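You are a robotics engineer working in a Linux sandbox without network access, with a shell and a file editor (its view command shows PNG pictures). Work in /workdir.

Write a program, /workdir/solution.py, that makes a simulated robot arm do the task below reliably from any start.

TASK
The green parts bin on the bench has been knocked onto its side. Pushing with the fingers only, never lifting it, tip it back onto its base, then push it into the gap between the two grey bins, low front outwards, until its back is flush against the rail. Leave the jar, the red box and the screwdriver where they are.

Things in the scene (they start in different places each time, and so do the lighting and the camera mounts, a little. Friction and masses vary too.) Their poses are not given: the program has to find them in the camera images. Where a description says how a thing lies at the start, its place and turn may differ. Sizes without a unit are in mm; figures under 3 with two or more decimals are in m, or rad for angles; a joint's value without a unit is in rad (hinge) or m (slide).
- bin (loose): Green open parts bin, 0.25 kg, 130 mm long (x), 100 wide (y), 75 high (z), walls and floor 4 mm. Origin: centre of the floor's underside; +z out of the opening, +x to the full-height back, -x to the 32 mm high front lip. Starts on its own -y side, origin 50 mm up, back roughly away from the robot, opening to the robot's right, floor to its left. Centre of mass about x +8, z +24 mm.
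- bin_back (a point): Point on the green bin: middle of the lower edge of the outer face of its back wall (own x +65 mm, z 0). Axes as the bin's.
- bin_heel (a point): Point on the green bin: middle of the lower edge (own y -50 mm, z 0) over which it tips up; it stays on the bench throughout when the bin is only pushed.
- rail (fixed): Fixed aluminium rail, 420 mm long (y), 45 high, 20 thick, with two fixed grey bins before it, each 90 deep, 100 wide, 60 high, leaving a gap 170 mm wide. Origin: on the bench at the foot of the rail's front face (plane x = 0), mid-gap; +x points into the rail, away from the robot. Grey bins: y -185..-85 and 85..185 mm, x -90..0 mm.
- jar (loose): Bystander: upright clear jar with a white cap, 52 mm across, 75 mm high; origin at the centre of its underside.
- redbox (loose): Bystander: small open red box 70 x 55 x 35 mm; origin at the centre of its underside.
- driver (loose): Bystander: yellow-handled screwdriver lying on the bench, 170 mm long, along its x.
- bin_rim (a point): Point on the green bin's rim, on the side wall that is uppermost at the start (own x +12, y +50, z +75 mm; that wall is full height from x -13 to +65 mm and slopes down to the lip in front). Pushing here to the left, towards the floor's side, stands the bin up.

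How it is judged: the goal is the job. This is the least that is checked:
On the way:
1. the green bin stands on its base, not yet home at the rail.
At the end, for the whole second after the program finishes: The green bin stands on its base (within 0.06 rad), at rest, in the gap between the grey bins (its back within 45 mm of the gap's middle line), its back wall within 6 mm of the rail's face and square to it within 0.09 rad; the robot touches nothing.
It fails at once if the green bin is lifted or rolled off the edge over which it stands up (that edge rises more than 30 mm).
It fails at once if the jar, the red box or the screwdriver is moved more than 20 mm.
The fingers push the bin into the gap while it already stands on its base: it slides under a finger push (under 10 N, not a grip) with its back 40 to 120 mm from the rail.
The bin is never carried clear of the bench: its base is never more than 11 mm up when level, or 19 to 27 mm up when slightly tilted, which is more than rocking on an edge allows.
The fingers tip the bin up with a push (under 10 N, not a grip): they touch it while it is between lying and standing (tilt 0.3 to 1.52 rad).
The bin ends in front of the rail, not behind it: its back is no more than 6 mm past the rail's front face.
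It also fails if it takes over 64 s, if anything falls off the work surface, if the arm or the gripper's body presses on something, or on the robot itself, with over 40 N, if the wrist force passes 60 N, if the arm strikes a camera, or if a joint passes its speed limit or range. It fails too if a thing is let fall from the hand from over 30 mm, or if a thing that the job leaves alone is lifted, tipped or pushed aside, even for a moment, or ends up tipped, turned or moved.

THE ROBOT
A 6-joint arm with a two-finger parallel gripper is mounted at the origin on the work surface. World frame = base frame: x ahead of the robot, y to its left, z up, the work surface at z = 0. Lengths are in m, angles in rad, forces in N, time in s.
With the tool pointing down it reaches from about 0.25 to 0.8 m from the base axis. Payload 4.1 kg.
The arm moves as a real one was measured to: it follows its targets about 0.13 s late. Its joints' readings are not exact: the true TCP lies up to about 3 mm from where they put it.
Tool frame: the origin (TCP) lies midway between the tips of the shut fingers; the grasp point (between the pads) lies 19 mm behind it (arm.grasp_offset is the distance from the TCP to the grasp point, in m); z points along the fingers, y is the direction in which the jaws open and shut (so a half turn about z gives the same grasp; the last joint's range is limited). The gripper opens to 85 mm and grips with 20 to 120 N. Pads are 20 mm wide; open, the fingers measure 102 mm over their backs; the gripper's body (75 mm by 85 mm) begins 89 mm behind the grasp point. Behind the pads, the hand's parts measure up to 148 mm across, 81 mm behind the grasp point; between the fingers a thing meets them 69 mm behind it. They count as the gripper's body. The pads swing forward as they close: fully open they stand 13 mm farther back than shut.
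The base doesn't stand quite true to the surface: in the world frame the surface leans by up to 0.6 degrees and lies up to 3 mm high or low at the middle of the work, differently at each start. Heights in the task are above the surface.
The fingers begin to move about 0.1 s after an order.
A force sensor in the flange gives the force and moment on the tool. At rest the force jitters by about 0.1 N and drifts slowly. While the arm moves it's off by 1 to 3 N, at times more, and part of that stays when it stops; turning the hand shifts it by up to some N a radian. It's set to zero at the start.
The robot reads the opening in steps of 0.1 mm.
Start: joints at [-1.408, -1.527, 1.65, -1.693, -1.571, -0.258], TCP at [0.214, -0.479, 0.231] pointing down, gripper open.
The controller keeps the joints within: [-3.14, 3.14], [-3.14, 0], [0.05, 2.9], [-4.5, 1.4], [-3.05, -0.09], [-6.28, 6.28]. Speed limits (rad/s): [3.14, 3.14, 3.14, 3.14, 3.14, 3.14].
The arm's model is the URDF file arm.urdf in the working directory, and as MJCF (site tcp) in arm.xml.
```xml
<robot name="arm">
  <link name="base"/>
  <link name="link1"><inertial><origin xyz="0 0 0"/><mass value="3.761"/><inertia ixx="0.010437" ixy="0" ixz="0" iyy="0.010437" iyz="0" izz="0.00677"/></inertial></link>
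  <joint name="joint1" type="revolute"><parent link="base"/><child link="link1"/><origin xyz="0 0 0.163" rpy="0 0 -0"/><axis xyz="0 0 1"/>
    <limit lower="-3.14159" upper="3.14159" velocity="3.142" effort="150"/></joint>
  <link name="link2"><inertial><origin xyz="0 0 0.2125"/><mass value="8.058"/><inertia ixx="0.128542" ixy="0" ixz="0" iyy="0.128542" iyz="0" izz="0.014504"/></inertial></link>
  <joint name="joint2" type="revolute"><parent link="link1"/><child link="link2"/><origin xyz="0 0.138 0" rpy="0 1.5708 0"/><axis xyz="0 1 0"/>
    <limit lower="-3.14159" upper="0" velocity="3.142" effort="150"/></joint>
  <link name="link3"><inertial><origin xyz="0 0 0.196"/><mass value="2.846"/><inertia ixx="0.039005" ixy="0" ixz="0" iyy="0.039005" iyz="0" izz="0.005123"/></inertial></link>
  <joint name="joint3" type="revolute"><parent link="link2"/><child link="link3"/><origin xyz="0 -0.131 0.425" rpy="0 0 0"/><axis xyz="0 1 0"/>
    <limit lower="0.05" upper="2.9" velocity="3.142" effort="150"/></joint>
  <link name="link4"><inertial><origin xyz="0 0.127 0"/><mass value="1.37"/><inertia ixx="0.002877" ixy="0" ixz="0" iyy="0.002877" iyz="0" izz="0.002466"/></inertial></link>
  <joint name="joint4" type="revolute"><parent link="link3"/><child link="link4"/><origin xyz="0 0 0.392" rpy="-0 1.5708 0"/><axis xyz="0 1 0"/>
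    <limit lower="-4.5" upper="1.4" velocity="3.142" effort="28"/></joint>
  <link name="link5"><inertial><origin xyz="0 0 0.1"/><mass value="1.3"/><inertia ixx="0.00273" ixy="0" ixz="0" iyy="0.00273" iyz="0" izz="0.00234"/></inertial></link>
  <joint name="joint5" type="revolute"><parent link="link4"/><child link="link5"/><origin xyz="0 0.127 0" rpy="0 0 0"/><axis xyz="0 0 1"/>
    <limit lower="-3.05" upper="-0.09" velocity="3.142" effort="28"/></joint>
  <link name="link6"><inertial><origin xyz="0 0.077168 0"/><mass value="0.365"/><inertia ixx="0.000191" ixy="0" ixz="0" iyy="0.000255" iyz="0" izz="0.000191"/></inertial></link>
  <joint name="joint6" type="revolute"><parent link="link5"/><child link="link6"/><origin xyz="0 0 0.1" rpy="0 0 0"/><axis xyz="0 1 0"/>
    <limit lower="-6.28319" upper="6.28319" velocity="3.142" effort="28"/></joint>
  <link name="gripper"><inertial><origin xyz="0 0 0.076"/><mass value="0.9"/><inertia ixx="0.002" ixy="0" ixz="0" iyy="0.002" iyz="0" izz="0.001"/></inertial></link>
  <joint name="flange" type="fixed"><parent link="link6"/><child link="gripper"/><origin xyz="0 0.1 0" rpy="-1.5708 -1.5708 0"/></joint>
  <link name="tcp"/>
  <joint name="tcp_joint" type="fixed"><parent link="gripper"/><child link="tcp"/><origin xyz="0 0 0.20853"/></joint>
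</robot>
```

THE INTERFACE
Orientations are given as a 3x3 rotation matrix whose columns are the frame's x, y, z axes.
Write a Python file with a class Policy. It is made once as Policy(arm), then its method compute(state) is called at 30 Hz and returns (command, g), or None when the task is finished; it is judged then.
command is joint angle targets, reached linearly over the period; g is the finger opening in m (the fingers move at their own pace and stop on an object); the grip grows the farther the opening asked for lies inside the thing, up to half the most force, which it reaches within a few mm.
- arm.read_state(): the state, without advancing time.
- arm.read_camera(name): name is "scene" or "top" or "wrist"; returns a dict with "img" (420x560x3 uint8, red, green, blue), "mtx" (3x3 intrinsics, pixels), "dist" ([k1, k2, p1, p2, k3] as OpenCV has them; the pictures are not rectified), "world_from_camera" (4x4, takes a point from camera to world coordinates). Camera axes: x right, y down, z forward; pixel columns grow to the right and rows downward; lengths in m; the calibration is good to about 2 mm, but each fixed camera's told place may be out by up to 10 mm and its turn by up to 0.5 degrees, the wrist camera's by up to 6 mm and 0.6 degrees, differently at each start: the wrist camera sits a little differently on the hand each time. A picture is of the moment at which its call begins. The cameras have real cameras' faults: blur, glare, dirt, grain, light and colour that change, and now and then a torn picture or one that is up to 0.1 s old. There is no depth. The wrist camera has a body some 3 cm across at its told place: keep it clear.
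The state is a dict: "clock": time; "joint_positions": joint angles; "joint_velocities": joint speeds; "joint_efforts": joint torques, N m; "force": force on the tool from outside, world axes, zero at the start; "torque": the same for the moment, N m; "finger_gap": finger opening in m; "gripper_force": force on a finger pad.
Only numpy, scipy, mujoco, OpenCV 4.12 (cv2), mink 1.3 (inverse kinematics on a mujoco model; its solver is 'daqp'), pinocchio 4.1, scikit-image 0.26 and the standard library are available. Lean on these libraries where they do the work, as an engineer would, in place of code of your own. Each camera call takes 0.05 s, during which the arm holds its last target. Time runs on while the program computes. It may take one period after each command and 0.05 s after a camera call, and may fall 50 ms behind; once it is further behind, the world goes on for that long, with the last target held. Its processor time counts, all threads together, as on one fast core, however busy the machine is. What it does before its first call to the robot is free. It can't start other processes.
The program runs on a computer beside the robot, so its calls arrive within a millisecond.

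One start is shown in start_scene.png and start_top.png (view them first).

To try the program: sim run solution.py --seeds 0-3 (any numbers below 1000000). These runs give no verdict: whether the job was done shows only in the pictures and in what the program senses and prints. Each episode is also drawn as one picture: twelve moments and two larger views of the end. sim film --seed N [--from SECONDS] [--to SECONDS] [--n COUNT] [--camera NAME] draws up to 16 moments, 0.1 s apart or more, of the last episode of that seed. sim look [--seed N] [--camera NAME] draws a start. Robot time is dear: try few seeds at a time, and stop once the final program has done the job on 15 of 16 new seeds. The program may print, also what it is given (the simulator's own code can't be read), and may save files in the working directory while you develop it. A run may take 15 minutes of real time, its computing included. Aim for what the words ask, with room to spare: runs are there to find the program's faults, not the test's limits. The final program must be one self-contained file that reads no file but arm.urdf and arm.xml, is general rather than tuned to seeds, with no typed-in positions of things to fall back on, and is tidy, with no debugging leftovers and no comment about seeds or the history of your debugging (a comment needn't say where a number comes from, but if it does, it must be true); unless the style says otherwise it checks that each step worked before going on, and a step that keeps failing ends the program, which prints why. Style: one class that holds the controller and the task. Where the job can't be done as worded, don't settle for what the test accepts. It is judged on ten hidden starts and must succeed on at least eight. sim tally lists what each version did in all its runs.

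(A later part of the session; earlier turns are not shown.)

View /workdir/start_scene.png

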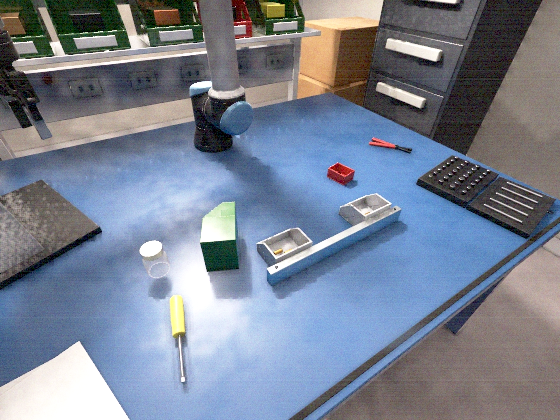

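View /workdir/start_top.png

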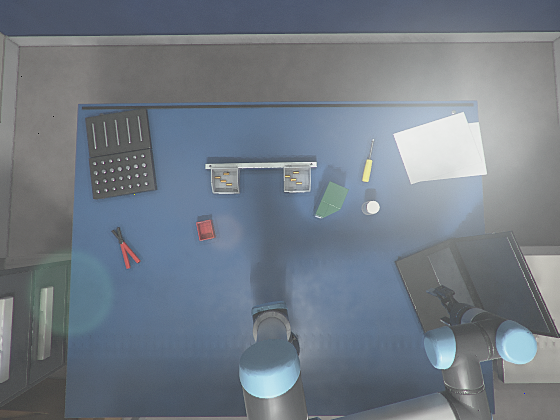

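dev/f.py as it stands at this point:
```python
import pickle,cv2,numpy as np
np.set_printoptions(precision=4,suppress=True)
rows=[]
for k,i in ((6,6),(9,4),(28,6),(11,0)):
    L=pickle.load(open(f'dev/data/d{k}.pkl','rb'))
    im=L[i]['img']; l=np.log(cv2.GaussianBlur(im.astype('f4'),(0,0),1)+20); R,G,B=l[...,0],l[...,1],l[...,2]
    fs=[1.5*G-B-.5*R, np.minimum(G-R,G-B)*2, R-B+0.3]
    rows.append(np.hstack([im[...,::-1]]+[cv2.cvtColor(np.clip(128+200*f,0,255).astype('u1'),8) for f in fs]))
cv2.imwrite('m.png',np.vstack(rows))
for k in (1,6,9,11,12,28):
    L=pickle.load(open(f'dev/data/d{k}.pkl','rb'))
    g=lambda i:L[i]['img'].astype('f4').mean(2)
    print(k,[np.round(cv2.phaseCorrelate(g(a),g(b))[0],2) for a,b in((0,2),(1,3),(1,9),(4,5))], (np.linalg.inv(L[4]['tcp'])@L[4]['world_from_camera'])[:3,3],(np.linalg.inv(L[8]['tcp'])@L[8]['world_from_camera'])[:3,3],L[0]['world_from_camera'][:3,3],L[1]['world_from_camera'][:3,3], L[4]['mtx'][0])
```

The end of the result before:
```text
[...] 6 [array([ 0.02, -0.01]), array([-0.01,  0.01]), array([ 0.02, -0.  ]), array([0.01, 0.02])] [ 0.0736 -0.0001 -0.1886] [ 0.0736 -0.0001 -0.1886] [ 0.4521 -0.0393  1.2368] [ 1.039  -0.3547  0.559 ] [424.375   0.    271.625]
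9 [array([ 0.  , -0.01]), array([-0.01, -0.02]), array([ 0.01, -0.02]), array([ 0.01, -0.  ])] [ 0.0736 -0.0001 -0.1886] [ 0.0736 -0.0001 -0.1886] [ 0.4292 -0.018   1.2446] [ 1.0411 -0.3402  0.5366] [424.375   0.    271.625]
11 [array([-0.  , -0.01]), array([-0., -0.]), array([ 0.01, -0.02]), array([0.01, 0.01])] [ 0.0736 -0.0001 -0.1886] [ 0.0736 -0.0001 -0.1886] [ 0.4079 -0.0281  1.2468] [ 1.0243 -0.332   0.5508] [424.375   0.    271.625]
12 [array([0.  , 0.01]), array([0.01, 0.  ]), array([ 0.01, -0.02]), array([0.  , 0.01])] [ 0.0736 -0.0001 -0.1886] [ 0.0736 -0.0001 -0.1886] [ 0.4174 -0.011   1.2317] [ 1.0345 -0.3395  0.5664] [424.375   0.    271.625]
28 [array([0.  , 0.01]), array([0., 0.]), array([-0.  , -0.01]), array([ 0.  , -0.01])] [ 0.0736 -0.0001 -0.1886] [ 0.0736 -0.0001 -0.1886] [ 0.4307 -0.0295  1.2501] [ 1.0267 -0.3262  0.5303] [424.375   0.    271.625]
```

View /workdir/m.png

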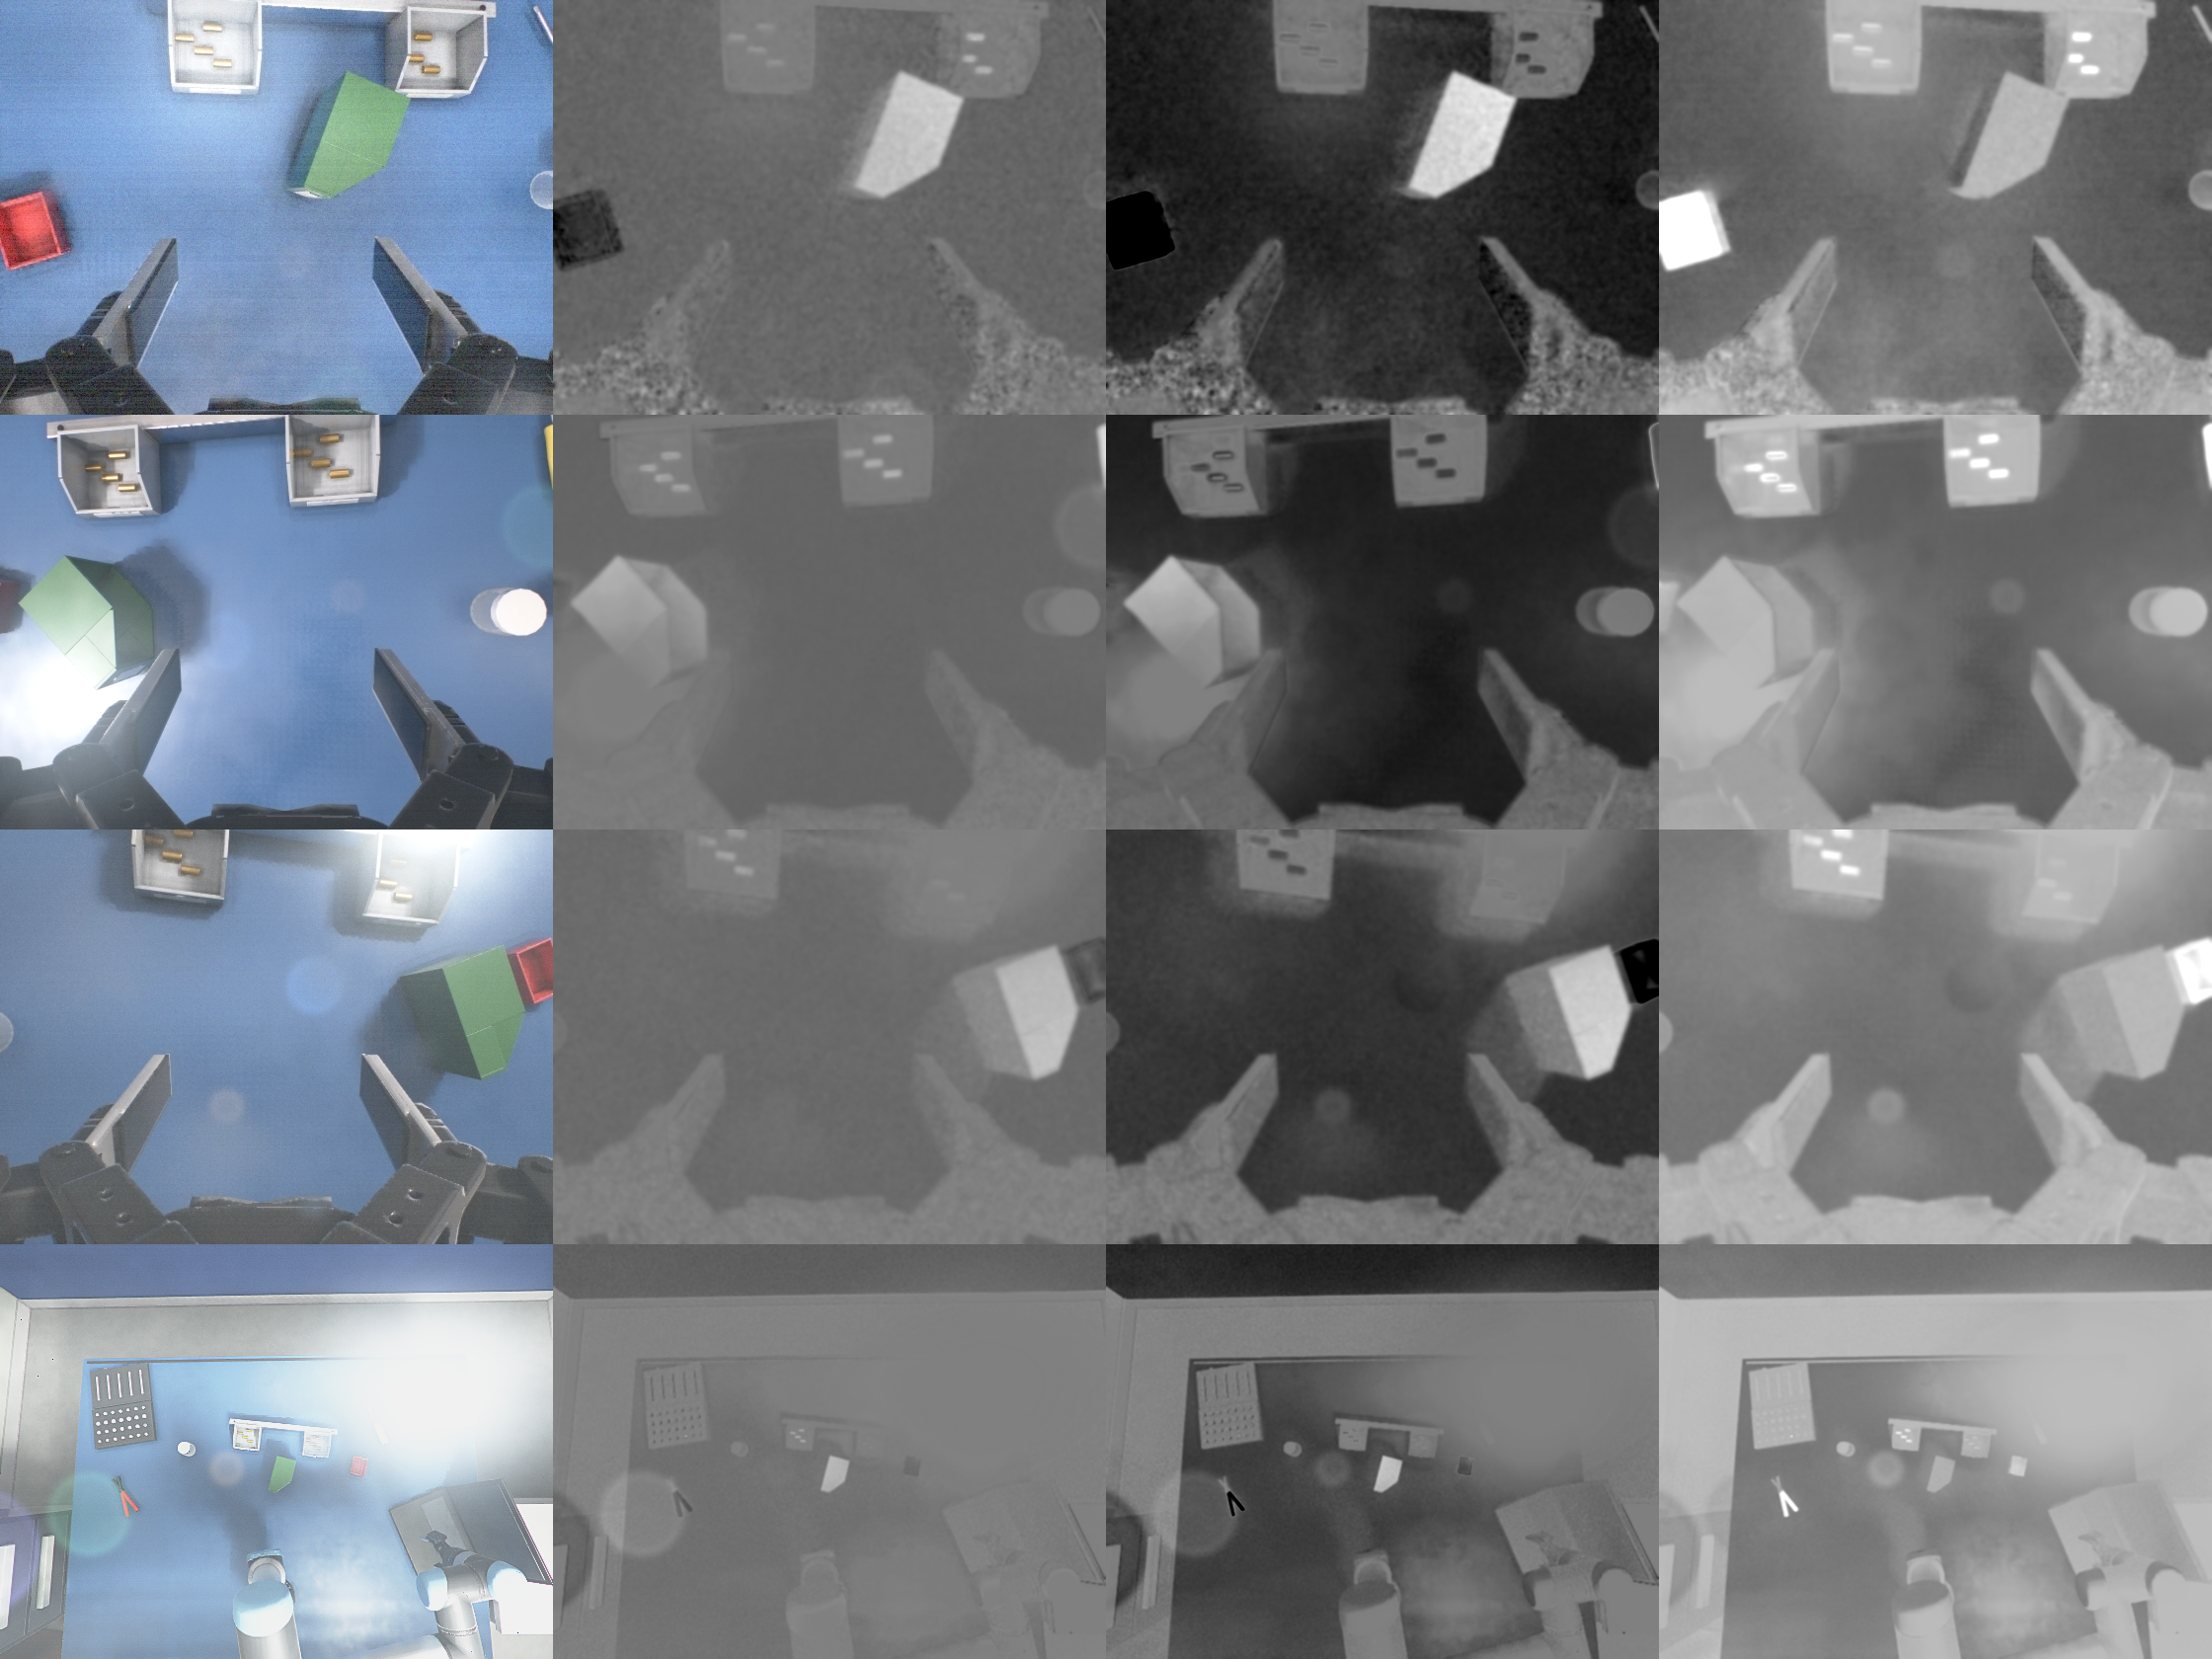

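```bash
cd /workdir; cat > solution.py <<'E'
"""Stand the green parts bin up and push it home between the two grey bins.

The program locates everything by fitting models to the pictures, then repeats: plan, make
one push, look again. The bin is slid with two spread fingertips against one face, along arcs
gentle enough for it to follow the hand. If there is no room to tip it where it lies, it is
first slid clear.

Units are m, rad, N and s. A pose is (x, y, yaw) on the bench. A hand pose is (x, y, z, yaw,
tilt) of the TCP, where a positive tilt swings the fingertips towards the camera's side.
"""
from collections import namedtuple
from types import SimpleNamespace

import cv2
import mink
import mujoco
import numpy as np
from scipy.optimize import differential_evolution, least_squares
from scipy.spatial import ConvexHull
from scipy.spatial.transform import Rotation

RATE = 30
TIME_LIMIT = 64.0
ACTION_TIME = 7.0       # left over at the least before another push is begun
MAX_TIPS = 3
MAX_UPSETS = 3          # pushes that were blocked or left the bin far from where planned


def rectangle(x0, x1, y0, y1):
    return np.array([[x0, y0], [x1, y0], [x1, y1], [x0, y1]])


def disc(radius):
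    turn = np.linspace(0, 2 * np.pi, 24, endpoint=False)
    return radius * np.c_[np.cos(turn), np.sin(turn)]


def raised(outline, height):
    return np.c_[outline, np.full(len(outline), height)]


def bin_corners(length, width, height, lip, shoulder):
    """Corners of a standing parts bin: six around the rim, then four around the floor."""
    x, y = length / 2, width / 2
    side = [(-x, lip), (shoulder, height), (x, height)]
    rim = [(u, -y, z) for u, z in side] + [(u, y, z) for u, z in side[::-1]]
    return np.vstack([rim, raised(rectangle(-x, x, -y, y), 0.0)])


def place(pose, points):
    """Points (n, 2 or 3) given in the frames of poses (..., 3), in the outer frame."""
    pose = np.asarray(pose)[..., None, :]
    cos, sin = np.cos(pose[..., 2]), np.sin(pose[..., 2])
    x = pose[..., 0] + cos * points[:, 0] - sin * points[:, 1]
    y = pose[..., 1] + sin * points[:, 0] + cos * points[:, 1]
    return np.stack([x, y] + [z + 0 * x for z in points.T[2:]], axis=-1)


def compose(a, b):
    """Pose b, given in the frame of pose a, in the outer frame."""
    a, b = np.asarray(a), np.asarray(b)
    cos, sin = np.cos(a[..., 2]), np.sin(a[..., 2])
    return np.stack([a[..., 0] + cos * b[..., 0] - sin * b[..., 1],
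                     a[..., 1] + sin * b[..., 0] + cos * b[..., 1],
                     a[..., 2] + b[..., 2]], axis=-1)


def relative(a, b):
    """Pose b in the frame of pose a."""
    a = np.asarray(a)
    return compose(a * [0, 0, -1], b - a * [1, 1, 0])


def arc(twist):
    """The pose reached by a steady motion (forward, sideways, turn) in the moving frame."""
    half = twist[..., 2:] / 2
    chord = twist * np.sinc(half / np.pi)
    return compose(half * [0, 0, 1], np.concatenate([chord[..., :2], half], axis=-1))


def twist_to(pose):
    """The steady motion that reaches a pose: the inverse of arc."""
    half = pose[..., 2:] / 2
    chord = relative(half * [0, 0, 1], pose)[..., :2]
    return np.concatenate([chord / np.sinc(half / np.pi), 2 * half], axis=-1)


def along(outline, step):
    """Points at most a step apart around a closed outline."""
    return np.vstack([np.linspace(a, b, int(np.linalg.norm(b - a) / step) + 1, endpoint=False)
                      for a, b in zip(outline, np.roll(outline, -1, axis=0))])


# The things, each in its own frame. The lying bin's frame is at its heel, x towards its back.
# A solid's first `crown` corners outline its top; `span` joins two corners across an opening.
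Solid = namedtuple("Solid", "corners crown span colour")
LYING_OUTLINE = np.array([[-.065, -.032], [-.013, -.075], [.065, -.075], [.065, 0], [-.065, 0]])
GREY_CORNERS = bin_corners(.090, .100, .060, .026, -.009)
RAIL_OUTLINE = rectangle(0, .020, -.210, .210)
GREY_OUTLINES = [rectangle(-.090, 0, y - .050, y + .050) for y in (-.135, .135)]
RAIL_SOLIDS = [Solid(raised(RAIL_OUTLINE, .045), 4, None, "pale")] + [
    Solid(GREY_CORNERS + [-.045, y, 0], 6, {1, 4}, "pale") for y in (-.135, .135)]
JAR_OUTLINE = disc(.026)
REDBOX_OUTLINE = rectangle(-.035, .035, -.0275, .0275)
HANDLE_OUTLINE = rectangle(-.045, .045, -.013, .013)
SHAFT_OUTLINE = rectangle(.045, .130, -.004, .004)

Posture = namedtuple("Posture", "name solid outline mass_centre seen_height")
LYING = Posture("lying", Solid(np.vstack([raised(LYING_OUTLINE, z) for z in (.100, 0)]), 5,
                               {1, 6}, "green"), LYING_OUTLINE, (.008, -.024, 0), .100)
STANDING = Posture("standing", Solid(bin_corners(.130, .100, .075, .032, -.013), 6, {1, 4},
                                     "green"), rectangle(-.065, .065, -.050, .050), (.008, 0, 0), .045)
BIN_BACK = (.065, 0, 0)
LANDING = (0, .050, 0)      # the standing bin's pose in the frame of the lying one

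# Where the fingertips push: a pose on the bin facing along the push, the distance of each
# finger from it, the height of contact, and the tilt that keeps the knuckles off the bin.
Face = namedtuple("Face", "name contact spread height tilt")
FLOOR = Face("floor", (.005, 0, -np.pi / 2), .042, .030, .44)
LYING_BACK = Face("back", (.065, -.034, np.pi), .025, .074, .14)
RIM = Face("rim", (.014, -.075, np.pi / 2), .014, .087, .30)
FRONT = Face("front", (-.065, 0, 0), .036, .019, .17)
LEFT = Face("left side", (.005, .050, -np.pi / 2), .042, .024, .35)
RIGHT = Face("right side", (.005, -.050, np.pi / 2), .042, .024, .35)
BACK = Face("back", (.065, 0, np.pi), .036, .059, .14)

# Sequences of faces worth trying: before tipping, and before the last push on the front.
CLEARING_ROUTES = [[], [LYING_BACK], [FLOOR], [LYING_BACK, FLOOR], [FLOOR, LYING_BACK]]
LINING_UP_ROUTES = [[], [LEFT], [RIGHT], [BACK], [LEFT, RIGHT], [RIGHT, LEFT],
                    [BACK, LEFT], [BACK, RIGHT], [LEFT, BACK], [RIGHT, BACK]]

# Pushing
FRICTION_RADIUS = .075      # ratio of the moment that spins the bin to the force that slides it
MAX_DRIFT = .25             # sideways per forward motion that the fingers' friction holds
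STEER_SHARE = .7            # share of the finger spread that the line of force may use
STANDOFF = .013
CLEARANCE = .014            # wanted around fixed things
BYSTANDER_MARGIN = .012     # wanted on top of that around loose ones
PUSH_COST = 4.0             # plans are compared in seconds
PUSH_SPEED = .06
CREEP_SPEED = .006
CREEP_RANGE = .010
SEATED_FORCE = 3.0
BLOCKED_FORCE = 8.0
TIP_ANGLE = .62             # the bin balances at atan(24 / 50) = 0.45

# The hand
OPEN = .085
PAD_HALF_WIDTH = .010
FINGER_THICKNESS = .0085
OPEN_SETBACK = .013
WRIST_LENGTH = .3085
WRIST_REACH = (.29, .82)
TRAVEL_HEIGHT = .14
HAND_BOXES = [np.vstack([raised(rectangle(-x, x, side * y0, side * y1), z) for z in (z0, z1)])
              for x, y0, y1, z0, z1 in [(.018, .033, .062, -.008, -.06), (.028, .02, .085, -.06, -.12),
                                        (.042, 0, .05, -.085, -.12)] for side in (-1, 1)]

# The part of the bench that is searched and planned on, and the cell sizes of its maps
AREA_LOW, AREA_HIGH = np.array([.20, -.56]), np.array([.96, .52])
SEARCH_CELL, PLAN_CELL = .004, .002

# What the model fit adjusts, and how far each figure may be expected to move
RAIL, BIN, BENCH = slice(0, 3), slice(3, 6), slice(6, 9)
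CAMERAS = {"top": slice(9, 15), "scene": slice(15, 21), "wrist": slice(21, 27)}
PRIOR = np.r_[[1.0] * 6, .002, .005, .005, ([.006] * 3 + [.005] * 3) * 2, [.004] * 3, [.006] * 3]
MIN_SUPPORT = .35           # share of a model's edges that must show in the pictures

Plan = namedtuple("Plan", "face path cost fault")


class Policy:
    def __init__(self, arm):
        self.arm = arm
        self.kinematics = mink.Configuration(mujoco.MjModel.from_xml_path("arm.xml"))
        self.tcp_task = mink.FrameTask("tcp", "site", position_cost=1.0, orientation_cost=1.0)
        self.fit = np.zeros(len(PRIOR))
        self.posture = LYING
        self.obstacles = []
        self.distance_maps = {}
        self.state = arm.read_state()
        self.joints = np.array(self.state["joint_positions"])
        self.opening = OPEN
        tcp = self._tcp(self.joints)
        self.hand = np.r_[tcp[:3, 3], np.arctan2(tcp[1, 0], tcp[0, 0]), 0.0]
        self.steps = self._job()

    def compute(self, state):
        self.state = state
        try:
            next(self.steps)
        except StopIteration:
            return None
        except RuntimeError as reason:
            print(f"Stopped at {state['clock']:.1f} s: {reason}")
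            return None
        return self.joints, self.opening

    # ------------------------------------------------------------------ the task

    def _job(self):
        yield from self._survey()
        tips = upsets = 0
        seated = False
        while not self._is_home(seated):
            if self.state["clock"] > TIME_LIMIT - ACTION_TIME:
                raise RuntimeError("there is no time left for another push")
            if upsets >= MAX_UPSETS:
                raise RuntimeError("the bin keeps jamming or straying from the fingers")
            plan = self._plan()
            if plan.face is RIM:
                if tips >= MAX_TIPS:
                    raise RuntimeError("the bin does not tip onto its base")
                yield from self._tip(extra_angle=.15 * tips)
                tips += 1
                yield from self._look_at_bin(compose(self.fit[BIN], LANDING))
                self._report("pushed the rim")
                continue
            free, seated = yield from self._push(plan)
            yield from self._look_at_bin(plan.path[-1])
            miss = np.abs(relative(plan.path[-1], self.fit[BIN]))
            upsets += not free or bool(np.any(miss > [.025, .025, .25]))
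            self._report(f"pushed the {plan.face.name}" + ("" if free else " until blocked"))
        print("Done: the bin stands in the gap with its back against the rail.")

    def _back_from_rail(self):
        return relative(self.fit[RAIL], compose(self.fit[BIN], BIN_BACK))

    def _is_home(self, seated):
        """Whether the fingers felt the bin meet the rail and the cameras agree."""
        limits = [.005, .030, .06]
        return seated and self.posture is STANDING and np.all(np.abs(self._back_from_rail()) < limits)

    def _report(self, event):
        x, y, yaw = self._back_from_rail()
        print(f"{self.state['clock']:4.1f} s {event}: bin {self.posture.name}, back {-x * 1e3:.1f} mm "
              f"from the rail, {y * 1e3:+.1f} mm off the middle, turned {yaw:+.3f} rad")

    def _survey(self):
        """Find everything, and correct the cameras' told places against each other."""
        fixed = [self._view("top", shots=2), self._view("scene", shots=2)]
        self.fit[RAIL], _ = self._search(fixed, "pale", .050, [RAIL_OUTLINE, *GREY_OUTLINES],
                                         np.arange(-.4, .41, .04))
        self.fit[BIN], _ = self._search(fixed[:1], "green", LYING.seen_height, [LYING.outline],
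                                        np.arange(-1.2, 1.21, .08))
        middle = (self.fit[BIN][:2] + self.fit[RAIL][:2]) / 2
        yield from self._move(self.hand + [0, 0, .07, 0, 0])
        views = list(fixed)
        for yaw, target in [(-1.0, self.fit[BIN][:2]), (0.0, middle), (1.0, middle)]:
            yield from self._move(self._viewpoint(target, yaw, .50))
            yield from self._wait(.35)
            views.append(self._view("wrist"))
        support = self._refine(views, slice(None), with_rail=True)
        if min(support) < MIN_SUPPORT:
            raise RuntimeError("the bin and the rail cannot both be made out in the pictures")
        self._map_obstacles(views)
        self._report("surveyed")

    def _look_at_bin(self, expected):
        """Measure the bin's posture and pose from above, from another side if need be."""
        self.opening = OPEN
        for turn in (0.0, .7, .7):
            yaw = self.hand[3] - np.copysign(turn, self.hand[3])
            yield from self._move(self._viewpoint(expected[:2], yaw, .41))
            yield from self._wait(.35)
            if self._locate_bin([self._view("wrist"), self._view("scene")], expected):
                return
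        raise RuntimeError("the bin cannot be made out in the pictures")

    def _push(self, plan):
        """Slide the bin along a plan's path. Returns (not blocked, felt to meet the rail)."""
        face, path = plan.face, plan.path
        docking = face is FRONT
        if docking:
            path = np.vstack([path[:-1], compose(path[-1], (-CREEP_RANGE, 0, 0))])
        contacts = compose(path, face.contact)
        contacts = np.vstack([compose(contacts[0], (-STANDOFF, 0, 0)), contacts])
        hands = self._hand_poses(face, contacts, face.height)
        seated = False
        free = yield from self._approach(face, hands[0])
        if free:
            free = yield from self._follow(hands, PUSH_SPEED, BLOCKED_FORCE)
        if free and docking:
            seated = yield from self._creep(contacts[-1, 2])
        yield from self._withdraw(contacts[-1, 2])
        return free, seated

    def _tip(self, extra_angle):
        """Push the rim along its arc about the heel until the bin is past its balance."""
        angle = np.linspace(0, TIP_ANGLE + extra_angle, 12)
        across = -RIM.contact[1]
        advance = across * (1 - np.cos(angle)) + RIM.height * np.sin(angle)
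        height = across * np.sin(angle) + RIM.height * np.cos(angle)
        steps = np.outer(np.r_[-STANDOFF, advance], [1, 0, 0])
        contacts = compose(compose(self.fit[BIN], RIM.contact), steps)
        hands = self._hand_poses(RIM, contacts, np.r_[RIM.height, height])
        if (yield from self._approach(RIM, hands[0])):
            yield from self._follow(hands, .7 * PUSH_SPEED, BLOCKED_FORCE)
            yield from self._wait(.2)
        yield from self._withdraw(contacts[-1, 2])

    def _approach(self, face, hand):
        """Come down beside a face. Returns whether the way down was free."""
        self.opening = 2 * face.spread - FINGER_THICKNESS
        yield from self._move(np.r_[hand[:2], TRAVEL_HEIGHT, hand[3:]])
        yield from self._wait(.15)
        return (yield from self._follow([hand], .12, BLOCKED_FORCE))

    def _creep(self, heading):
        """Edge forwards until the rail pushes back. Returns whether it did."""
        direction = np.array([np.cos(heading), np.sin(heading), 0, 0, 0])
        resistance = []
        for _ in range(int(2 * CREEP_RANGE / CREEP_SPEED * RATE)):
            resistance.append(-direction[:3] @ self.state["force"])
            if resistance[-1] - np.median(resistance) > SEATED_FORCE:
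                return True
            yield from self._command(self.hand + direction * CREEP_SPEED / RATE)
        return False

    def _withdraw(self, heading):
        yield from self._follow([self.hand - .008 * np.array([np.cos(heading), np.sin(heading), 0, 0, 0])], .1)
        yield from self._move(np.r_[self.hand[:2], TRAVEL_HEIGHT, self.hand[3:]])

    # ------------------------------------------------------------------ motion

    def _tcp(self, joints):
        self.kinematics.update(np.asarray(joints))
        return self.kinematics.get_transform_frame_to_world("tcp", "site").as_matrix()

    @staticmethod
    def _orientation(yaw, tilt):
        return Rotation.from_euler("ZYX", [yaw, -tilt, np.pi]).as_matrix()

    def _command(self, hand):
        """Order a hand pose for one period."""
        rotation = mink.SO3.from_matrix(self._orientation(*hand[3:]))
        self.tcp_task.set_target(mink.SE3.from_rotation_and_translation(rotation, hand[:3]))
        self.kinematics.update(self.joints)
        for _ in range(2):
            step = mink.solve_ik(self.kinematics, [self.tcp_task], 1.0, "daqp", damping=1e-5)
            self.kinematics.integrate_inplace(step, 1.0)
        self.joints += np.clip(self.kinematics.q - self.joints, -2.7 / RATE, 2.7 / RATE)
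        self.hand = hand
        yield

    def _wait(self, seconds):
        for _ in range(round(seconds * RATE)):
            yield from self._command(self.hand)

    def _move(self, hand):
        """Go through free space in a straight line."""
        change = hand - self.hand
        duration = .2 + np.linalg.norm(change[:3]) / .45 + np.linalg.norm(change[3:]) / 2.0
        start = self.hand
        for u in np.linspace(0, 1, int(duration * RATE) + 2)[1:]:
            yield from self._command(start + change * u * u * (3 - 2 * u))

    def _follow(self, hands, speed, max_force=np.inf):
        """Pass through hand poses at a steady speed. Returns False if a force stopped it."""
        hands = np.vstack([self.hand, hands])
        stations = np.r_[0, np.cumsum(np.linalg.norm(np.diff(hands[:, :3], axis=0), axis=1))]
        ramp = np.hanning(9)
        progress = np.convolve(np.ones(int(stations[-1] / speed * RATE) + 1), ramp).cumsum()
        unloaded = np.array(self.state["force"])
        for station in progress / progress[-1] * stations[-1]:
            if np.linalg.norm(self.state["force"] - unloaded) > max_force:
                reached = self._tcp(self.state["joint_positions"])[:3, 3]
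                self.hand = np.r_[reached, self.hand[3:]]
                return False
            yield from self._command(np.array([np.interp(station, stations, axis) for axis in hands.T]))
        return True

    def _hand_poses(self, face, contacts, height):
        """Hand poses that put the fingertips' leading edges on the given contact poses."""
        setback = OPEN_SETBACK * ((2 * face.spread - FINGER_THICKNESS) / OPEN) ** 2
        cos, sin = np.cos(face.tilt), np.sin(face.tilt)
        tcp = compose(contacts, (setback * sin - PAD_HALF_WIDTH * cos, 0, 0))
        z = height - setback * cos - PAD_HALF_WIDTH * sin + self._bench_height(self.fit, tcp) / 2
        # Either edge of the pads can lead: take the one that needs less turning of the hand.
        half_turns = min(range(-2, 3), key=lambda n: abs(tcp[0, 2] + n * np.pi - .7 * self.hand[3]))
        tilt = np.full(len(tcp), -face.tilt if half_turns % 2 else face.tilt)
        return np.c_[tcp[:, :2], z, tcp[:, 2] + half_turns * np.pi, tilt]

    def _viewpoint(self, target, yaw, camera_height):
        """The hand pose from which the wrist camera looks down on a spot, clear of the fingers."""
        ahead = np.array([np.cos(yaw), np.sin(yaw)])
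        return np.r_[target - .030 * ahead, camera_height - .200, yaw, .12]

    # ------------------------------------------------------------------ planning

    def _map_obstacles(self, views):
        """Find the bystanders and list every obstacle as (outline, height, extra margin)."""
        fixed = [(RAIL_OUTLINE, .045), *[(outline, .060) for outline in GREY_OUTLINES]]
        self.obstacles = [(place(self.fit[RAIL], outline), height, 0.0) for outline, height in fixed]
        taken = [outline for outline, _, _ in self.obstacles] + [place(self.fit[BIN], LYING.outline)]
        half_turn = np.arange(0, np.pi, .13)
        for name, colour, outline, height, yaws in [
                ("red box", "red", REDBOX_OUTLINE, .035, half_turn),
                ("screwdriver", "yellow", HANDLE_OUTLINE, .026, half_turn),
                ("jar", "white", JAR_OUTLINE, .075, [0.0])]:
            pose, contrast = self._search(views, colour, min(height, 1.3 * height - .018), [outline], yaws, taken)
            if contrast < .08:
                raise RuntimeError(f"the {name} cannot be made out in the pictures")
            outlines = [place(pose, outline)]
            if outline is HANDLE_OUTLINE:
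                outlines.append(self._shaft(views, pose))
            taken += outlines
            self.obstacles += [(part, height, BYSTANDER_MARGIN) for part in outlines]

    def _shaft(self, views, handle):
        """The outline of the screwdriver's shaft: at the end of the handle with a pale streak."""
        pale = self._bench_map(views, "pale", .010)
        ends = [handle, handle + [0, 0, np.pi]]
        streak = along(SHAFT_OUTLINE, SEARCH_CELL)
        end = max(ends, key=lambda pose: self._lookup(pale, SEARCH_CELL, place(pose, streak)).mean())
        return place(end, SHAFT_OUTLINE)

    @staticmethod
    def _draw(outlines, cell):
        image = np.zeros(np.round((AREA_HIGH - AREA_LOW) / cell).astype(int)[::-1], np.uint8)
        for outline in outlines:
            cv2.fillPoly(image, [np.round((outline - AREA_LOW) / cell * 16).astype(np.int32)], 1, shift=4)
        return image

    @staticmethod
    def _lookup(image, cell, points):
        column = ((points[..., 0] - AREA_LOW[0]) / cell + .5).astype(int).clip(0, image.shape[1] - 1)
        row = ((points[..., 1] - AREA_LOW[1]) / cell + .5).astype(int).clip(0, image.shape[0] - 1)
        return image[row, column]

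    def _room(self, poses, points, height=0.0):
        """For each pose, the least distance of the points from things that reach that height."""
        near = tuple(i for i, obstacle in enumerate(self.obstacles) if obstacle[1] + .007 > height)
        if near not in self.distance_maps:
            distance = np.ones_like(self._draw([], PLAN_CELL), np.float32)
            for i in near:
                outline, _, margin = self.obstacles[i]
                inside = self._draw([outline], PLAN_CELL)
                signed = (cv2.distanceTransform(1 - inside, cv2.DIST_L2, 5)
                          - cv2.distanceTransform(inside, cv2.DIST_L2, 5))
                distance = np.minimum(distance, np.minimum(signed, 500) * PLAN_CELL - margin)
            self.distance_maps[near] = distance
        return self._lookup(self.distance_maps[near], PLAN_CELL, place(poses, points)).min(axis=-1)

    def _hand_fault(self, face, poses):
        """How far the hand, pushing a face of the bin at these poses, lacks room or reach."""
        contacts = compose(poses, face.contact)
        tips = along(rectangle(-STANDOFF - 2 * PAD_HALF_WIDTH, 0, -face.spread - .004, face.spread + .004), .015)
        back = -STANDOFF - .030 - .045 * np.sin(face.tilt)
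        knuckles = along(rectangle(back, back + .03, -face.spread - .022, face.spread + .022), .03)
        low = face.height - 2 * PAD_HALF_WIDTH * np.sin(face.tilt)
        room = np.minimum(self._room(contacts, tips, low), self._room(contacts, knuckles, low + .035))
        wrist = compose(contacts, (-STANDOFF - WRIST_LENGTH * np.sin(face.tilt), 0, 0))
        reach = np.hypot(wrist[..., 0], wrist[..., 1])
        return np.maximum(.6 * CLEARANCE - room, np.abs(reach - reach.clip(*WRIST_REACH))).clip(0)

    def _steering(self, face):
        """A face's direction on the bin, and the centre of mass in the frame of its contact."""
        ahead, left, _ = relative(face.contact, np.array(self.posture.mass_centre))
        return (*self.posture.mass_centre[:2], face.contact[2]), ahead, left

    def _stroke(self, face, length, drift, steer):
        """The motion of the centre of mass under a push whose force crosses the face at steer."""
        _, ahead, left = self._steering(face)
        curvature = (left - ahead * drift - steer * STEER_SHARE * face.spread) / FRICTION_RADIUS ** 2
        return np.stack([length, length * drift, length * curvature], axis=-1)

    def _slip_fault(self, face, stroke):
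        """How far a motion lies outside those in which the bin stays on both fingers."""
        _, ahead, left = self._steering(face)
        length, sideways, turn = stroke.T
        crossing = left * length - ahead * sideways - FRICTION_RADIUS ** 2 * turn
        return ((np.abs(sideways) - MAX_DRIFT * length).clip(0)
                + (np.abs(crossing) / face.spread - STEER_SHARE * length).clip(0) * MAX_DRIFT)

    def _sweep(self, face, poses, stroke, samples):
        """The bin's poses (samples, n, 3) along strokes that start from poses (n, 3)."""
        frame, _, _ = self._steering(face)
        centres = compose(compose(poses, frame), arc(stroke * np.linspace(0, 1, samples)[:, None, None]))
        return compose(centres, relative(frame, np.zeros(3)))

    def _rollout(self, route, choices, samples=8):
        """Play a route through for columns of choices. Returns paths, costs and faults."""
        rail, count = self.fit[RAIL], choices.shape[1]
        poses = np.tile(self.fit[BIN], (count, 1))
        outline = along(self.posture.outline, .012)
        wanted = min(CLEARANCE, self._room(self.fit[BIN], outline) - PLAN_CELL / 2)
        paths, cost, fault = [], np.zeros(count), np.zeros(count)
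        for i, face in enumerate(route):
            length, drift, steer = choices[3 * i:3 * i + 3]
            path = self._sweep(face, poses, self._stroke(face, length, drift, steer), samples)
            cost += PUSH_COST + length * (1 + drift ** 2 / MAX_DRIFT ** 2 / 4 + steer ** 2 / 4) / PUSH_SPEED / 2
            if face is FRONT:
                depth, offset = choices[-2:]
                home = compose(rail, np.c_[np.full(count, -BIN_BACK[0]), offset, np.zeros(count)])
                mouth = compose(home, np.outer(depth, [-1, 0, 0]))
                frame, _, _ = self._steering(face)
                stroke = twist_to(relative(compose(path[-1], frame), compose(mouth, frame)))
                path = np.concatenate([path, self._sweep(face, path[-1], stroke, samples)[1:]])
                fault += self._slip_fault(face, stroke)
                cost += (np.abs(stroke[:, 0]) + depth / 2) / PUSH_SPEED / 2 + (offset / .010) ** 2
            room = self._room(path, outline)
            fault += (wanted - room.min(axis=0)).clip(0) + self._hand_fault(face, path).max(axis=0)
            cost += 60 * (2 * CLEARANCE - room).clip(0).mean(axis=0)
            poses = path[-1]
            paths.append(np.concatenate([path, home[None]]) if face is FRONT else path)
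        if self.posture is LYING:
            landed = compose(poses, LANDING)
            x, y, yaw = relative(rail, compose(landed, BIN_BACK)).T
            room = self._room(landed, along(STANDING.outline, .012))
            fault += (1.3 * CLEARANCE - room).clip(0) + (x + .130).clip(0) + self._hand_fault(RIM, poses)
            cost += 15 * np.abs(y) + 4 * np.abs(yaw) + 40 * (x + .170).clip(0)
        return paths, cost, fault

    def _optimise(self, route):
        """The best plan that pushes these faces in turn, reduced to its first push."""
        def objective(choices):
            _, cost, fault = self._rollout(route, choices)
            return cost + 1500 * fault

        bounds = [bound for face in route for bound in
                  [(0 if face is FRONT else .015, .2 if face is FRONT else .4), (-MAX_DRIFT, MAX_DRIFT), (-1, 1)]]
        if FRONT in route:
            bounds += [(.016, .120), (-.025, .025)]
        best = np.zeros(0)
        if bounds:
            best = differential_evolution(objective, bounds, popsize=8, maxiter=15 + 4 * len(bounds), tol=.005,
                                          recombination=.9, vectorized=True, updating="deferred",
                                          polish=False, rng=0).x
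        paths, cost, fault = self._rollout(route, best[:, None], samples=24)
        face, path = (route[0], paths[0][:, 0]) if route else (RIM, None)
        return Plan(face, path, cost[0] + 1500 * fault[0], fault[0])

    def _plan(self):
        """The next push: the first of the shortest sequence that has room and holds the bin."""
        routes = CLEARING_ROUTES if self.posture is LYING else [r + [FRONT] for r in LINING_UP_ROUTES]
        plans = []
        for length in sorted({len(route) for route in routes}):
            plans += [self._optimise(route) for route in routes if len(route) == length]
            best = min(plans, key=lambda plan: plan.cost)
            if best.fault < .002:
                break
        if best.fault > CLEARANCE:
            raise RuntimeError(f"no way was found to push the {self.posture.name} bin past the other things")
        return best

    # ------------------------------------------------------------------ vision

    def _view(self, name, shots=1):
        """An undistorted picture, as maps of how green, pale, white, red and yellow it is."""
        frames = [self.arm.read_camera(name) for _ in range(shots)]
        frame = frames[0]
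        image = np.mean([f["img"] for f in frames], axis=0, dtype=np.float32)
        matrix = np.array(frame["mtx"])
        image = cv2.undistort(image, matrix, np.array(frame["dist"]))
        usable = cv2.undistort(np.full(image.shape[:2], 255, np.uint8), matrix, np.array(frame["dist"])) // 255
        red, green, blue = cv2.split(np.log(cv2.GaussianBlur(image, (0, 0), .8) + 20))
        view = SimpleNamespace(
            name=name, matrix=matrix, told=np.array(frame["world_from_camera"]), slopes={},
            green=1.5 * green - blue - .5 * red, pale=red - .5 * blue,
            white=np.minimum(red, blue) - .5 * np.abs(red - blue), red=(red - green).clip(0),
            yellow=(np.minimum(red, green) - blue).clip(0))
        if name == "wrist":
            camera_from_tool = np.linalg.inv(view.told) @ self._tcp(self.state["joint_positions"])
            for box in HAND_BOXES:
                corners = (box @ camera_from_tool[:3, :3].T + camera_from_tool[:3, 3]) @ matrix.T
                cv2.fillConvexPoly(usable, cv2.convexHull((corners[:, :2] / corners[:, 2:]).astype(np.int32)), 0)
        view.usable = cv2.erode(usable, np.ones((7, 7), np.uint8), borderValue=0)
        for colour in ("green", "pale"):
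            view.slopes[colour] = np.dstack([cv2.Sobel(getattr(view, colour), -1, *axis, scale=1 / 8)
                                             for axis in ((1, 0), (0, 1))])
        return view

    @staticmethod
    def _bench_height(fit, points):
        height, lean_x, lean_y = fit[BENCH]
        return height + (points[..., :2] - (AREA_LOW + AREA_HIGH) / 2) @ [lean_x, lean_y]

    def _project(self, view, points, fit):
        """Pixels of points given over the bench, with the fit's correction of the camera."""
        shift, turn = np.split(fit[CAMERAS[view.name]], 2)
        points = points + np.outer(self._bench_height(fit, points), [0, 0, 1])
        seen = ((points - view.told[:3, 3]) @ view.told[:3, :3] - shift) @ cv2.Rodrigues(turn)[0]
        pixels = seen @ view.matrix.T
        return pixels[:, :2] / pixels[:, 2:]

    def _bench_map(self, views, colour, height):
        """The views' local contrast in a colour, laid onto a level plane and averaged."""
        size = self._draw([], SEARCH_CELL).shape[::-1]
        patch = rectangle(.4, .7, -.15, .15)
        total, weight = 0.0, .1
        for view in views:
            warp, _ = cv2.findHomography(self._project(view, raised(patch, height), self.fit),
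                                         (patch - AREA_LOW) / SEARCH_CELL)
            usable = cv2.warpPerspective(view.usable, warp, size).astype(np.float32)
            values = cv2.warpPerspective(getattr(view, colour), warp, size) * usable
            background = cv2.blur(values, (61, 61)) / (cv2.blur(usable, (61, 61)) + 1e-3)
            total, weight = total + (values - background) * usable, weight + usable
        return total / weight

    def _search(self, views, colour, height, outlines, yaws, taken=()):
        """The pose at which a shape stands out most from its surroundings, and by how much."""
        image = self._bench_map(views, colour, height)
        barred = cv2.dilate(self._draw(taken, SEARCH_CELL), np.ones((11, 11), np.uint8)) > 0
        radius = int(max(np.linalg.norm(outline, axis=1).max() for outline in outlines) / SEARCH_CELL) + 6
        best = (None, -np.inf)
        for yaw in yaws:
            origin = np.r_[AREA_LOW + radius * SEARCH_CELL, yaw]
            shape = self._draw([place(origin, outline) for outline in outlines], SEARCH_CELL)
            shape = shape[:2 * radius + 1, :2 * radius + 1]
            ring = cv2.dilate(shape, cv2.getStructuringElement(cv2.MORPH_ELLIPSE, (9, 9))) - shape
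            score = cv2.filter2D(image, -1, shape / shape.sum() - ring / ring.sum())
            score[barred] = -1
            _, contrast, _, cell = cv2.minMaxLoc(score)
            if contrast > best[1]:
                best = np.r_[AREA_LOW + np.array(cell) * SEARCH_CELL, yaw], contrast
        return best

    def _locate_bin(self, views, expected):
        """Fit the bin both lying and standing and keep the better. Returns whether it fits."""
        results = []
        for self.posture in (STANDING, LYING):
            self.fit[BIN], _ = self._search(views[:1], "green", self.posture.seen_height, [self.posture.outline],
                                            expected[2] + np.arange(-.72, .73, .08))
            support, = self._refine(views, BIN, with_rail=False)
            results.append((support, self.posture, self.fit[BIN].copy()))
        support, self.posture, self.fit[BIN] = max(results, key=lambda result: result[0])
        return support > MIN_SUPPORT

    def _edge_samples(self, view, solid, part, others):
        """Points on a solid's crown and silhouette that show in a view: points, pixels, normals."""
        corners = self._project(view, place(self.fit[part], solid.corners), self.fit)
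        crown, hull = list(range(solid.crown)), list(ConvexHull(corners).vertices)
        edges = {}
        for loop in (crown, hull):
            sense = np.sign(cv2.contourArea(corners[loop].astype(np.float32), oriented=True))
            for a, b in zip(loop, loop[1:] + loop[:1]):
                if {a, b} != solid.span:
                    edges[frozenset((a, b))] = (a, b) if sense > 0 else (b, a)
        points, normals = [], []
        for a, b in edges.values():
            run = corners[b] - corners[a]
            length = np.linalg.norm(run)
            for distance in np.arange(3, length - 2, 4):
                points.append(solid.corners[a] + (solid.corners[b] - solid.corners[a]) * distance / length)
                normals.append([run[1] / length, -run[0] / length])
        points, normals = np.array(points), np.array(normals)
        pixels = self._project(view, place(self.fit[part], points), self.fit)
        keep = self._sample(view.usable, pixels[None])[0] > 0
        for other, other_part in others:
            outline = self._project(view, place(self.fit[other_part], other.corners), self.fit)
            sides = ConvexHull(outline).equations
            covered = (pixels @ sides[:, :2].T + sides[:, 2]).max(axis=1) < 2
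            keep &= ~covered | (points[:, 2] > other.corners[:, 2].max()) & (part == BIN)
        return points[keep], pixels[keep], normals[keep]

    @staticmethod
    def _sample(image, pixels):
        return cv2.remap(image, pixels.astype(np.float32), None, cv2.INTER_LINEAR)

    def _match_edges(self, view, part, shift_range, window):
        """Pair a thing's model edges with edges in a view: first all together, then one by one."""
        solids = [(self.posture.solid, BIN)] + [(solid, RAIL) for solid in RAIL_SOLIDS]
        own = [solid for solid, owner in solids if owner == part]
        samples = [self._edge_samples(view, solid, part, [s for s in solids if s[0] is not solid]) for solid in own]
        points, pixels, normals = (np.vstack(column) for column in zip(*samples))
        if len(points) < 10:
            return None

        def fall(offsets):
            return -np.einsum("kni,ni->kn", self._sample(view.slopes[own[0].colour], pixels + offsets), normals)

        shifts = np.mgrid[-shift_range:shift_range + 1:2, -shift_range:shift_range + 1:2].reshape(2, -1).T
        pixels = pixels + shifts[fall(shifts[:, None]).clip(0, .05).sum(axis=1).argmax()]
        steps = np.arange(-window, window + .01, .25)
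        profiles = fall(steps[:, None, None] * normals)
        peak = profiles.argmax(axis=0)
        weight = (profiles.max(axis=0) / .04 - .2).clip(0, 1) * (peak > 0) * (peak < len(steps) - 1)
        return SimpleNamespace(view=view, part=part, points=points, normals=normals, weight=weight,
                               found=pixels + steps[peak, None] * normals)

    def _edge_errors(self, match, fit):
        pixels = self._project(match.view, place(fit[match.part], match.points), fit)
        return np.sum((pixels - match.found) * match.normals, axis=1)

    def _refine(self, views, free, with_rail):
        """Adjust the free figures of the fit to the edges seen. Returns each thing's support."""
        parts = [BIN, RAIL] if with_rail else [BIN]

        def residuals(values):
            fit = self.fit.copy()
            fit[free] = values
            errors = np.concatenate([self._edge_errors(m, fit) * m.weight for m in matches])
            return np.r_[.4 * errors / (1 + (errors / 2) ** 2) ** .25, (fit / PRIOR)[free]]

        for shift_range, window in [(20, 5), (8, 4), (2, 3), (0, 2.5)]:
            matches = [self._match_edges(view, part, shift_range // (1 if view.name == "wrist" else 2), window)
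                       for view in views for part in parts]
            matches = [match for match in matches if match]
            if {match.part.start for match in matches} != {part.start for part in parts}:
                return [0.0] * len(parts)
            self.fit[free] = least_squares(residuals, self.fit[free], x_scale="jac", max_nfev=5).x
        return [np.concatenate([(np.abs(self._edge_errors(m, self.fit)) < 1.5) & (m.weight > .2)
                                for m in matches if m.part == part]).mean() for part in parts]
E
cat > dev/off.py <<'E'
import sys,pickle,time,cv2,numpy as np
sys.path.insert(0,'.')
import solution as S
np.set_printoptions(precision=4,suppress=True,linewidth=150)
cv2.setNumThreads(1)
class Arm:
    def read_state(s): return dict(joint_positions=[-1.408,-1.527,1.65,-1.693,-1.571,-0.258],clock=0,force=np.zeros(3))
    def read_camera(s,n): return s.f
def view(P,f):
    P.arm.f=f; P.state['joint_positions']=f['q']; v=P._view(f['name']); v.img=cv2.undistort(f['img'],f['mtx'],np.array(f['dist']))[...,::-1].copy(); return v
def overlay(P,v,sc=1):
    im=cv2.resize(v.img,None,fx=sc,fy=sc,interpolation=cv2.INTER_CUBIC); u=cv2.resize(v.usable,None,fx=sc,fy=sc); im[u==0]=im[u==0]//3*2
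    pt=lambda p:tuple(int(round((c+.5)*sc-.5)) for c in p)
    for part in (S.BIN,S.RAIL):
        m=P._match_edges(v,part,0,2.5)
        if not m: continue
        px=P._project(v,S.place(P.fit[part],m.points),P.fit); e=P._edge_errors(m,P.fit)
        for p,ee,w in zip(px,e,m.weight): cv2.circle(im,pt(p),1,(0,255,255) if abs(ee)<1.5 and w>.2 else (0,0,255),-1)
    for o,h,mg in P.obstacles:
        if mg: cv2.polylines(im,[np.array([pt(p) for p in P._project(v,S.raised(o,h),P.fit)])],True,(255,0,255),1)
    return im
if __name__=='__main__':
  rows=[]
  for k in (1,6,9,11,12,28):
    L=pickle.load(open(f'dev/data/d{k}.pkl','rb')); P=S.Policy(Arm())
    t=time.process_time()
    V=[view(P,L[i]) for i in (0,1,4,6,8)]; t1=time.process_time()
    P.fit[S.RAIL],c=P._search(V[:2],'pale',.05,[S.RAIL_OUTLINE,*S.GREY_OUTLINES],np.arange(-.4,.41,.04))
    P.fit[S.BIN],c2=P._search(V[:1],'green',.1,[S.LYING.outline],np.arange(-1.2,1.21,.08)); t2=time.process_time()
    print(k,P.fit[:6],c,c2)
    sup=P._refine(V,slice(None),True); t3=time.process_time(); print('  ',P.fit[:6],np.array(sup),'\n  ',P.fit[6:]*1e3)
    P._map_obstacles(V); t4=time.process_time()
    pl=P._plan(); t5=time.process_time(); print('  ',pl.face.name,pl.cost,pl.fault,None if pl.path is None else pl.path[-1], np.diff([t,t1,t2,t3,t4,t5]))
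    rows.append(np.hstack([overlay(P,v) for v in (V[0],V[1],V[2],V[4])]))
  cv2.imwrite('m.png',np.vstack(rows[:3]));cv2.imwrite('m2.png',np.vstack(rows[3:]))
E
OMP_NUM_THREADS=1 python dev/off.py
```

```text
1 [0.684 0.056 0.08  0.564 0.084 0.4  ] 0.2136143296957016 0.4208693206310272
   [0.6827 0.0468 0.1279 0.5694 0.0727 0.3582] [0.8801 0.8724] 
   [ -0.6392  -3.0123  -2.1479   5.4532  -2.8875   0.5929   2.5028   5.2859  -3.2692   0.3017  -5.3757   2.3615   1.7212  -1.5639  -1.8272   2.5169
  -1.0793  -0.0343   2.1034  12.1416 -16.49  ]
   back 6.1620297260875825 0.0 [0.4466 0.03   0.1281] [0.0957 0.1156 0.432  0.1267 0.0769]
6 [ 0.716 -0.028 -0.04   0.564  0.    -0.4  ] 0.34861940145492554 0.4188537895679474
   [ 0.7141 -0.0287 -0.0118  0.5676 -0.0009 -0.392 ] [0.8687 0.8895] 
   [  0.4711  -2.9151  -1.5779  -0.4572  -1.6738   1.642    1.0708  -0.2311  -2.1793  -2.2828   1.9224   2.3835  -2.5969  -1.82    -2.4805   1.1298
  -0.5886   5.656    3.877   11.3247 -14.4751]
   floor 6.721135358952778 0.0 [ 0.5184 -0.0852 -0.0075] [0.0875 0.1164 0.3971 0.1347 0.085 ]
9 [ 0.708 -0.012  0.08   0.456  0.136  0.8  ] 0.3602847456932068 0.3239758014678955
   [ 0.7074 -0.0141  0.0825  0.4451  0.1305  0.8207] [0.8074 0.9118] 
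   [ -1.3521  -2.1268  -3.7017   2.5563   4.5462   0.134   -3.3132   2.3295  -4.1483   1.2801   5.2639  -0.8917  -3.0647  -1.396   -3.7568  -0.3396
  -1.9568   2.6304  -5.0048   6.4297 -16.0218]
   rim 6.648875642407127 0.0 None [0.0719 0.1244 0.4101 0.1379 0.0148]
11 [ 0.632 -0.04  -0.12   0.452  0.004 -0.32 ] 0.28187698125839233 0.2500492334365845
   [ 0.6292 -0.0374 -0.0932  0.4588  0.0015 -0.2492] [0.8792 0.9155] 
   [ -3.6735   2.8229  -5.5944   0.7711  -4.1665   0.5814   3.5879   0.3835  -3.0927   4.1271  -0.3419   2.2052  -0.6124   1.5893  -4.5199   0.9327
  -1.9072  -1.6899   0.7815   0.863  -23.493 ]
   back 5.932339047516045 0.0 [ 0.3968  0.0184 -0.0994] [0.0539 0.1258 0.3998 0.1417 0.0736]
12 [ 0.648  0.16  -0.08   0.516 -0.048 -0.16 ] 0.2762617766857147 0.4133540987968445
   [ 0.6423  0.1568 -0.0592  0.5209 -0.0572 -0.1678] [0.895  0.8793] 
   [  1.2118  -2.1591  -4.4263   3.1336   0.5875   0.523   -1.02     2.2515  -5.73    -0.9785  -4.6106   0.4579   2.9948  -1.7772  -5.7164   1.9777
  -0.8647   5.2024   0.1307  10.8763 -20.1091]
   back 7.367559920083629 0.0 [ 0.3972 -0.0141 -0.0618] [0.0568 0.1276 0.4348 0.1373 0.0683]
28 [ 0.72   0.016 -0.12   0.484 -0.14   0.32 ] 0.33649885654449463 0.34844937920570374
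   [ 0.7211  0.0088 -0.0973  0.4885 -0.1475  0.3251] [0.8317 0.7695] 
   [  0.992    2.9131   1.0379   2.7994  -2.3256   1.2061   1.5815   2.5483  -0.7626  -2.3394   2.1778  -1.1001  -2.1362  -2.467   -3.3045   1.0768
   1.1075   2.0123  -7.8522   4.2353 -15.9778]
   rim 3.2780827790316707 0.0 None [0.0749 0.1438 0.4442 0.1574 0.0175]
```

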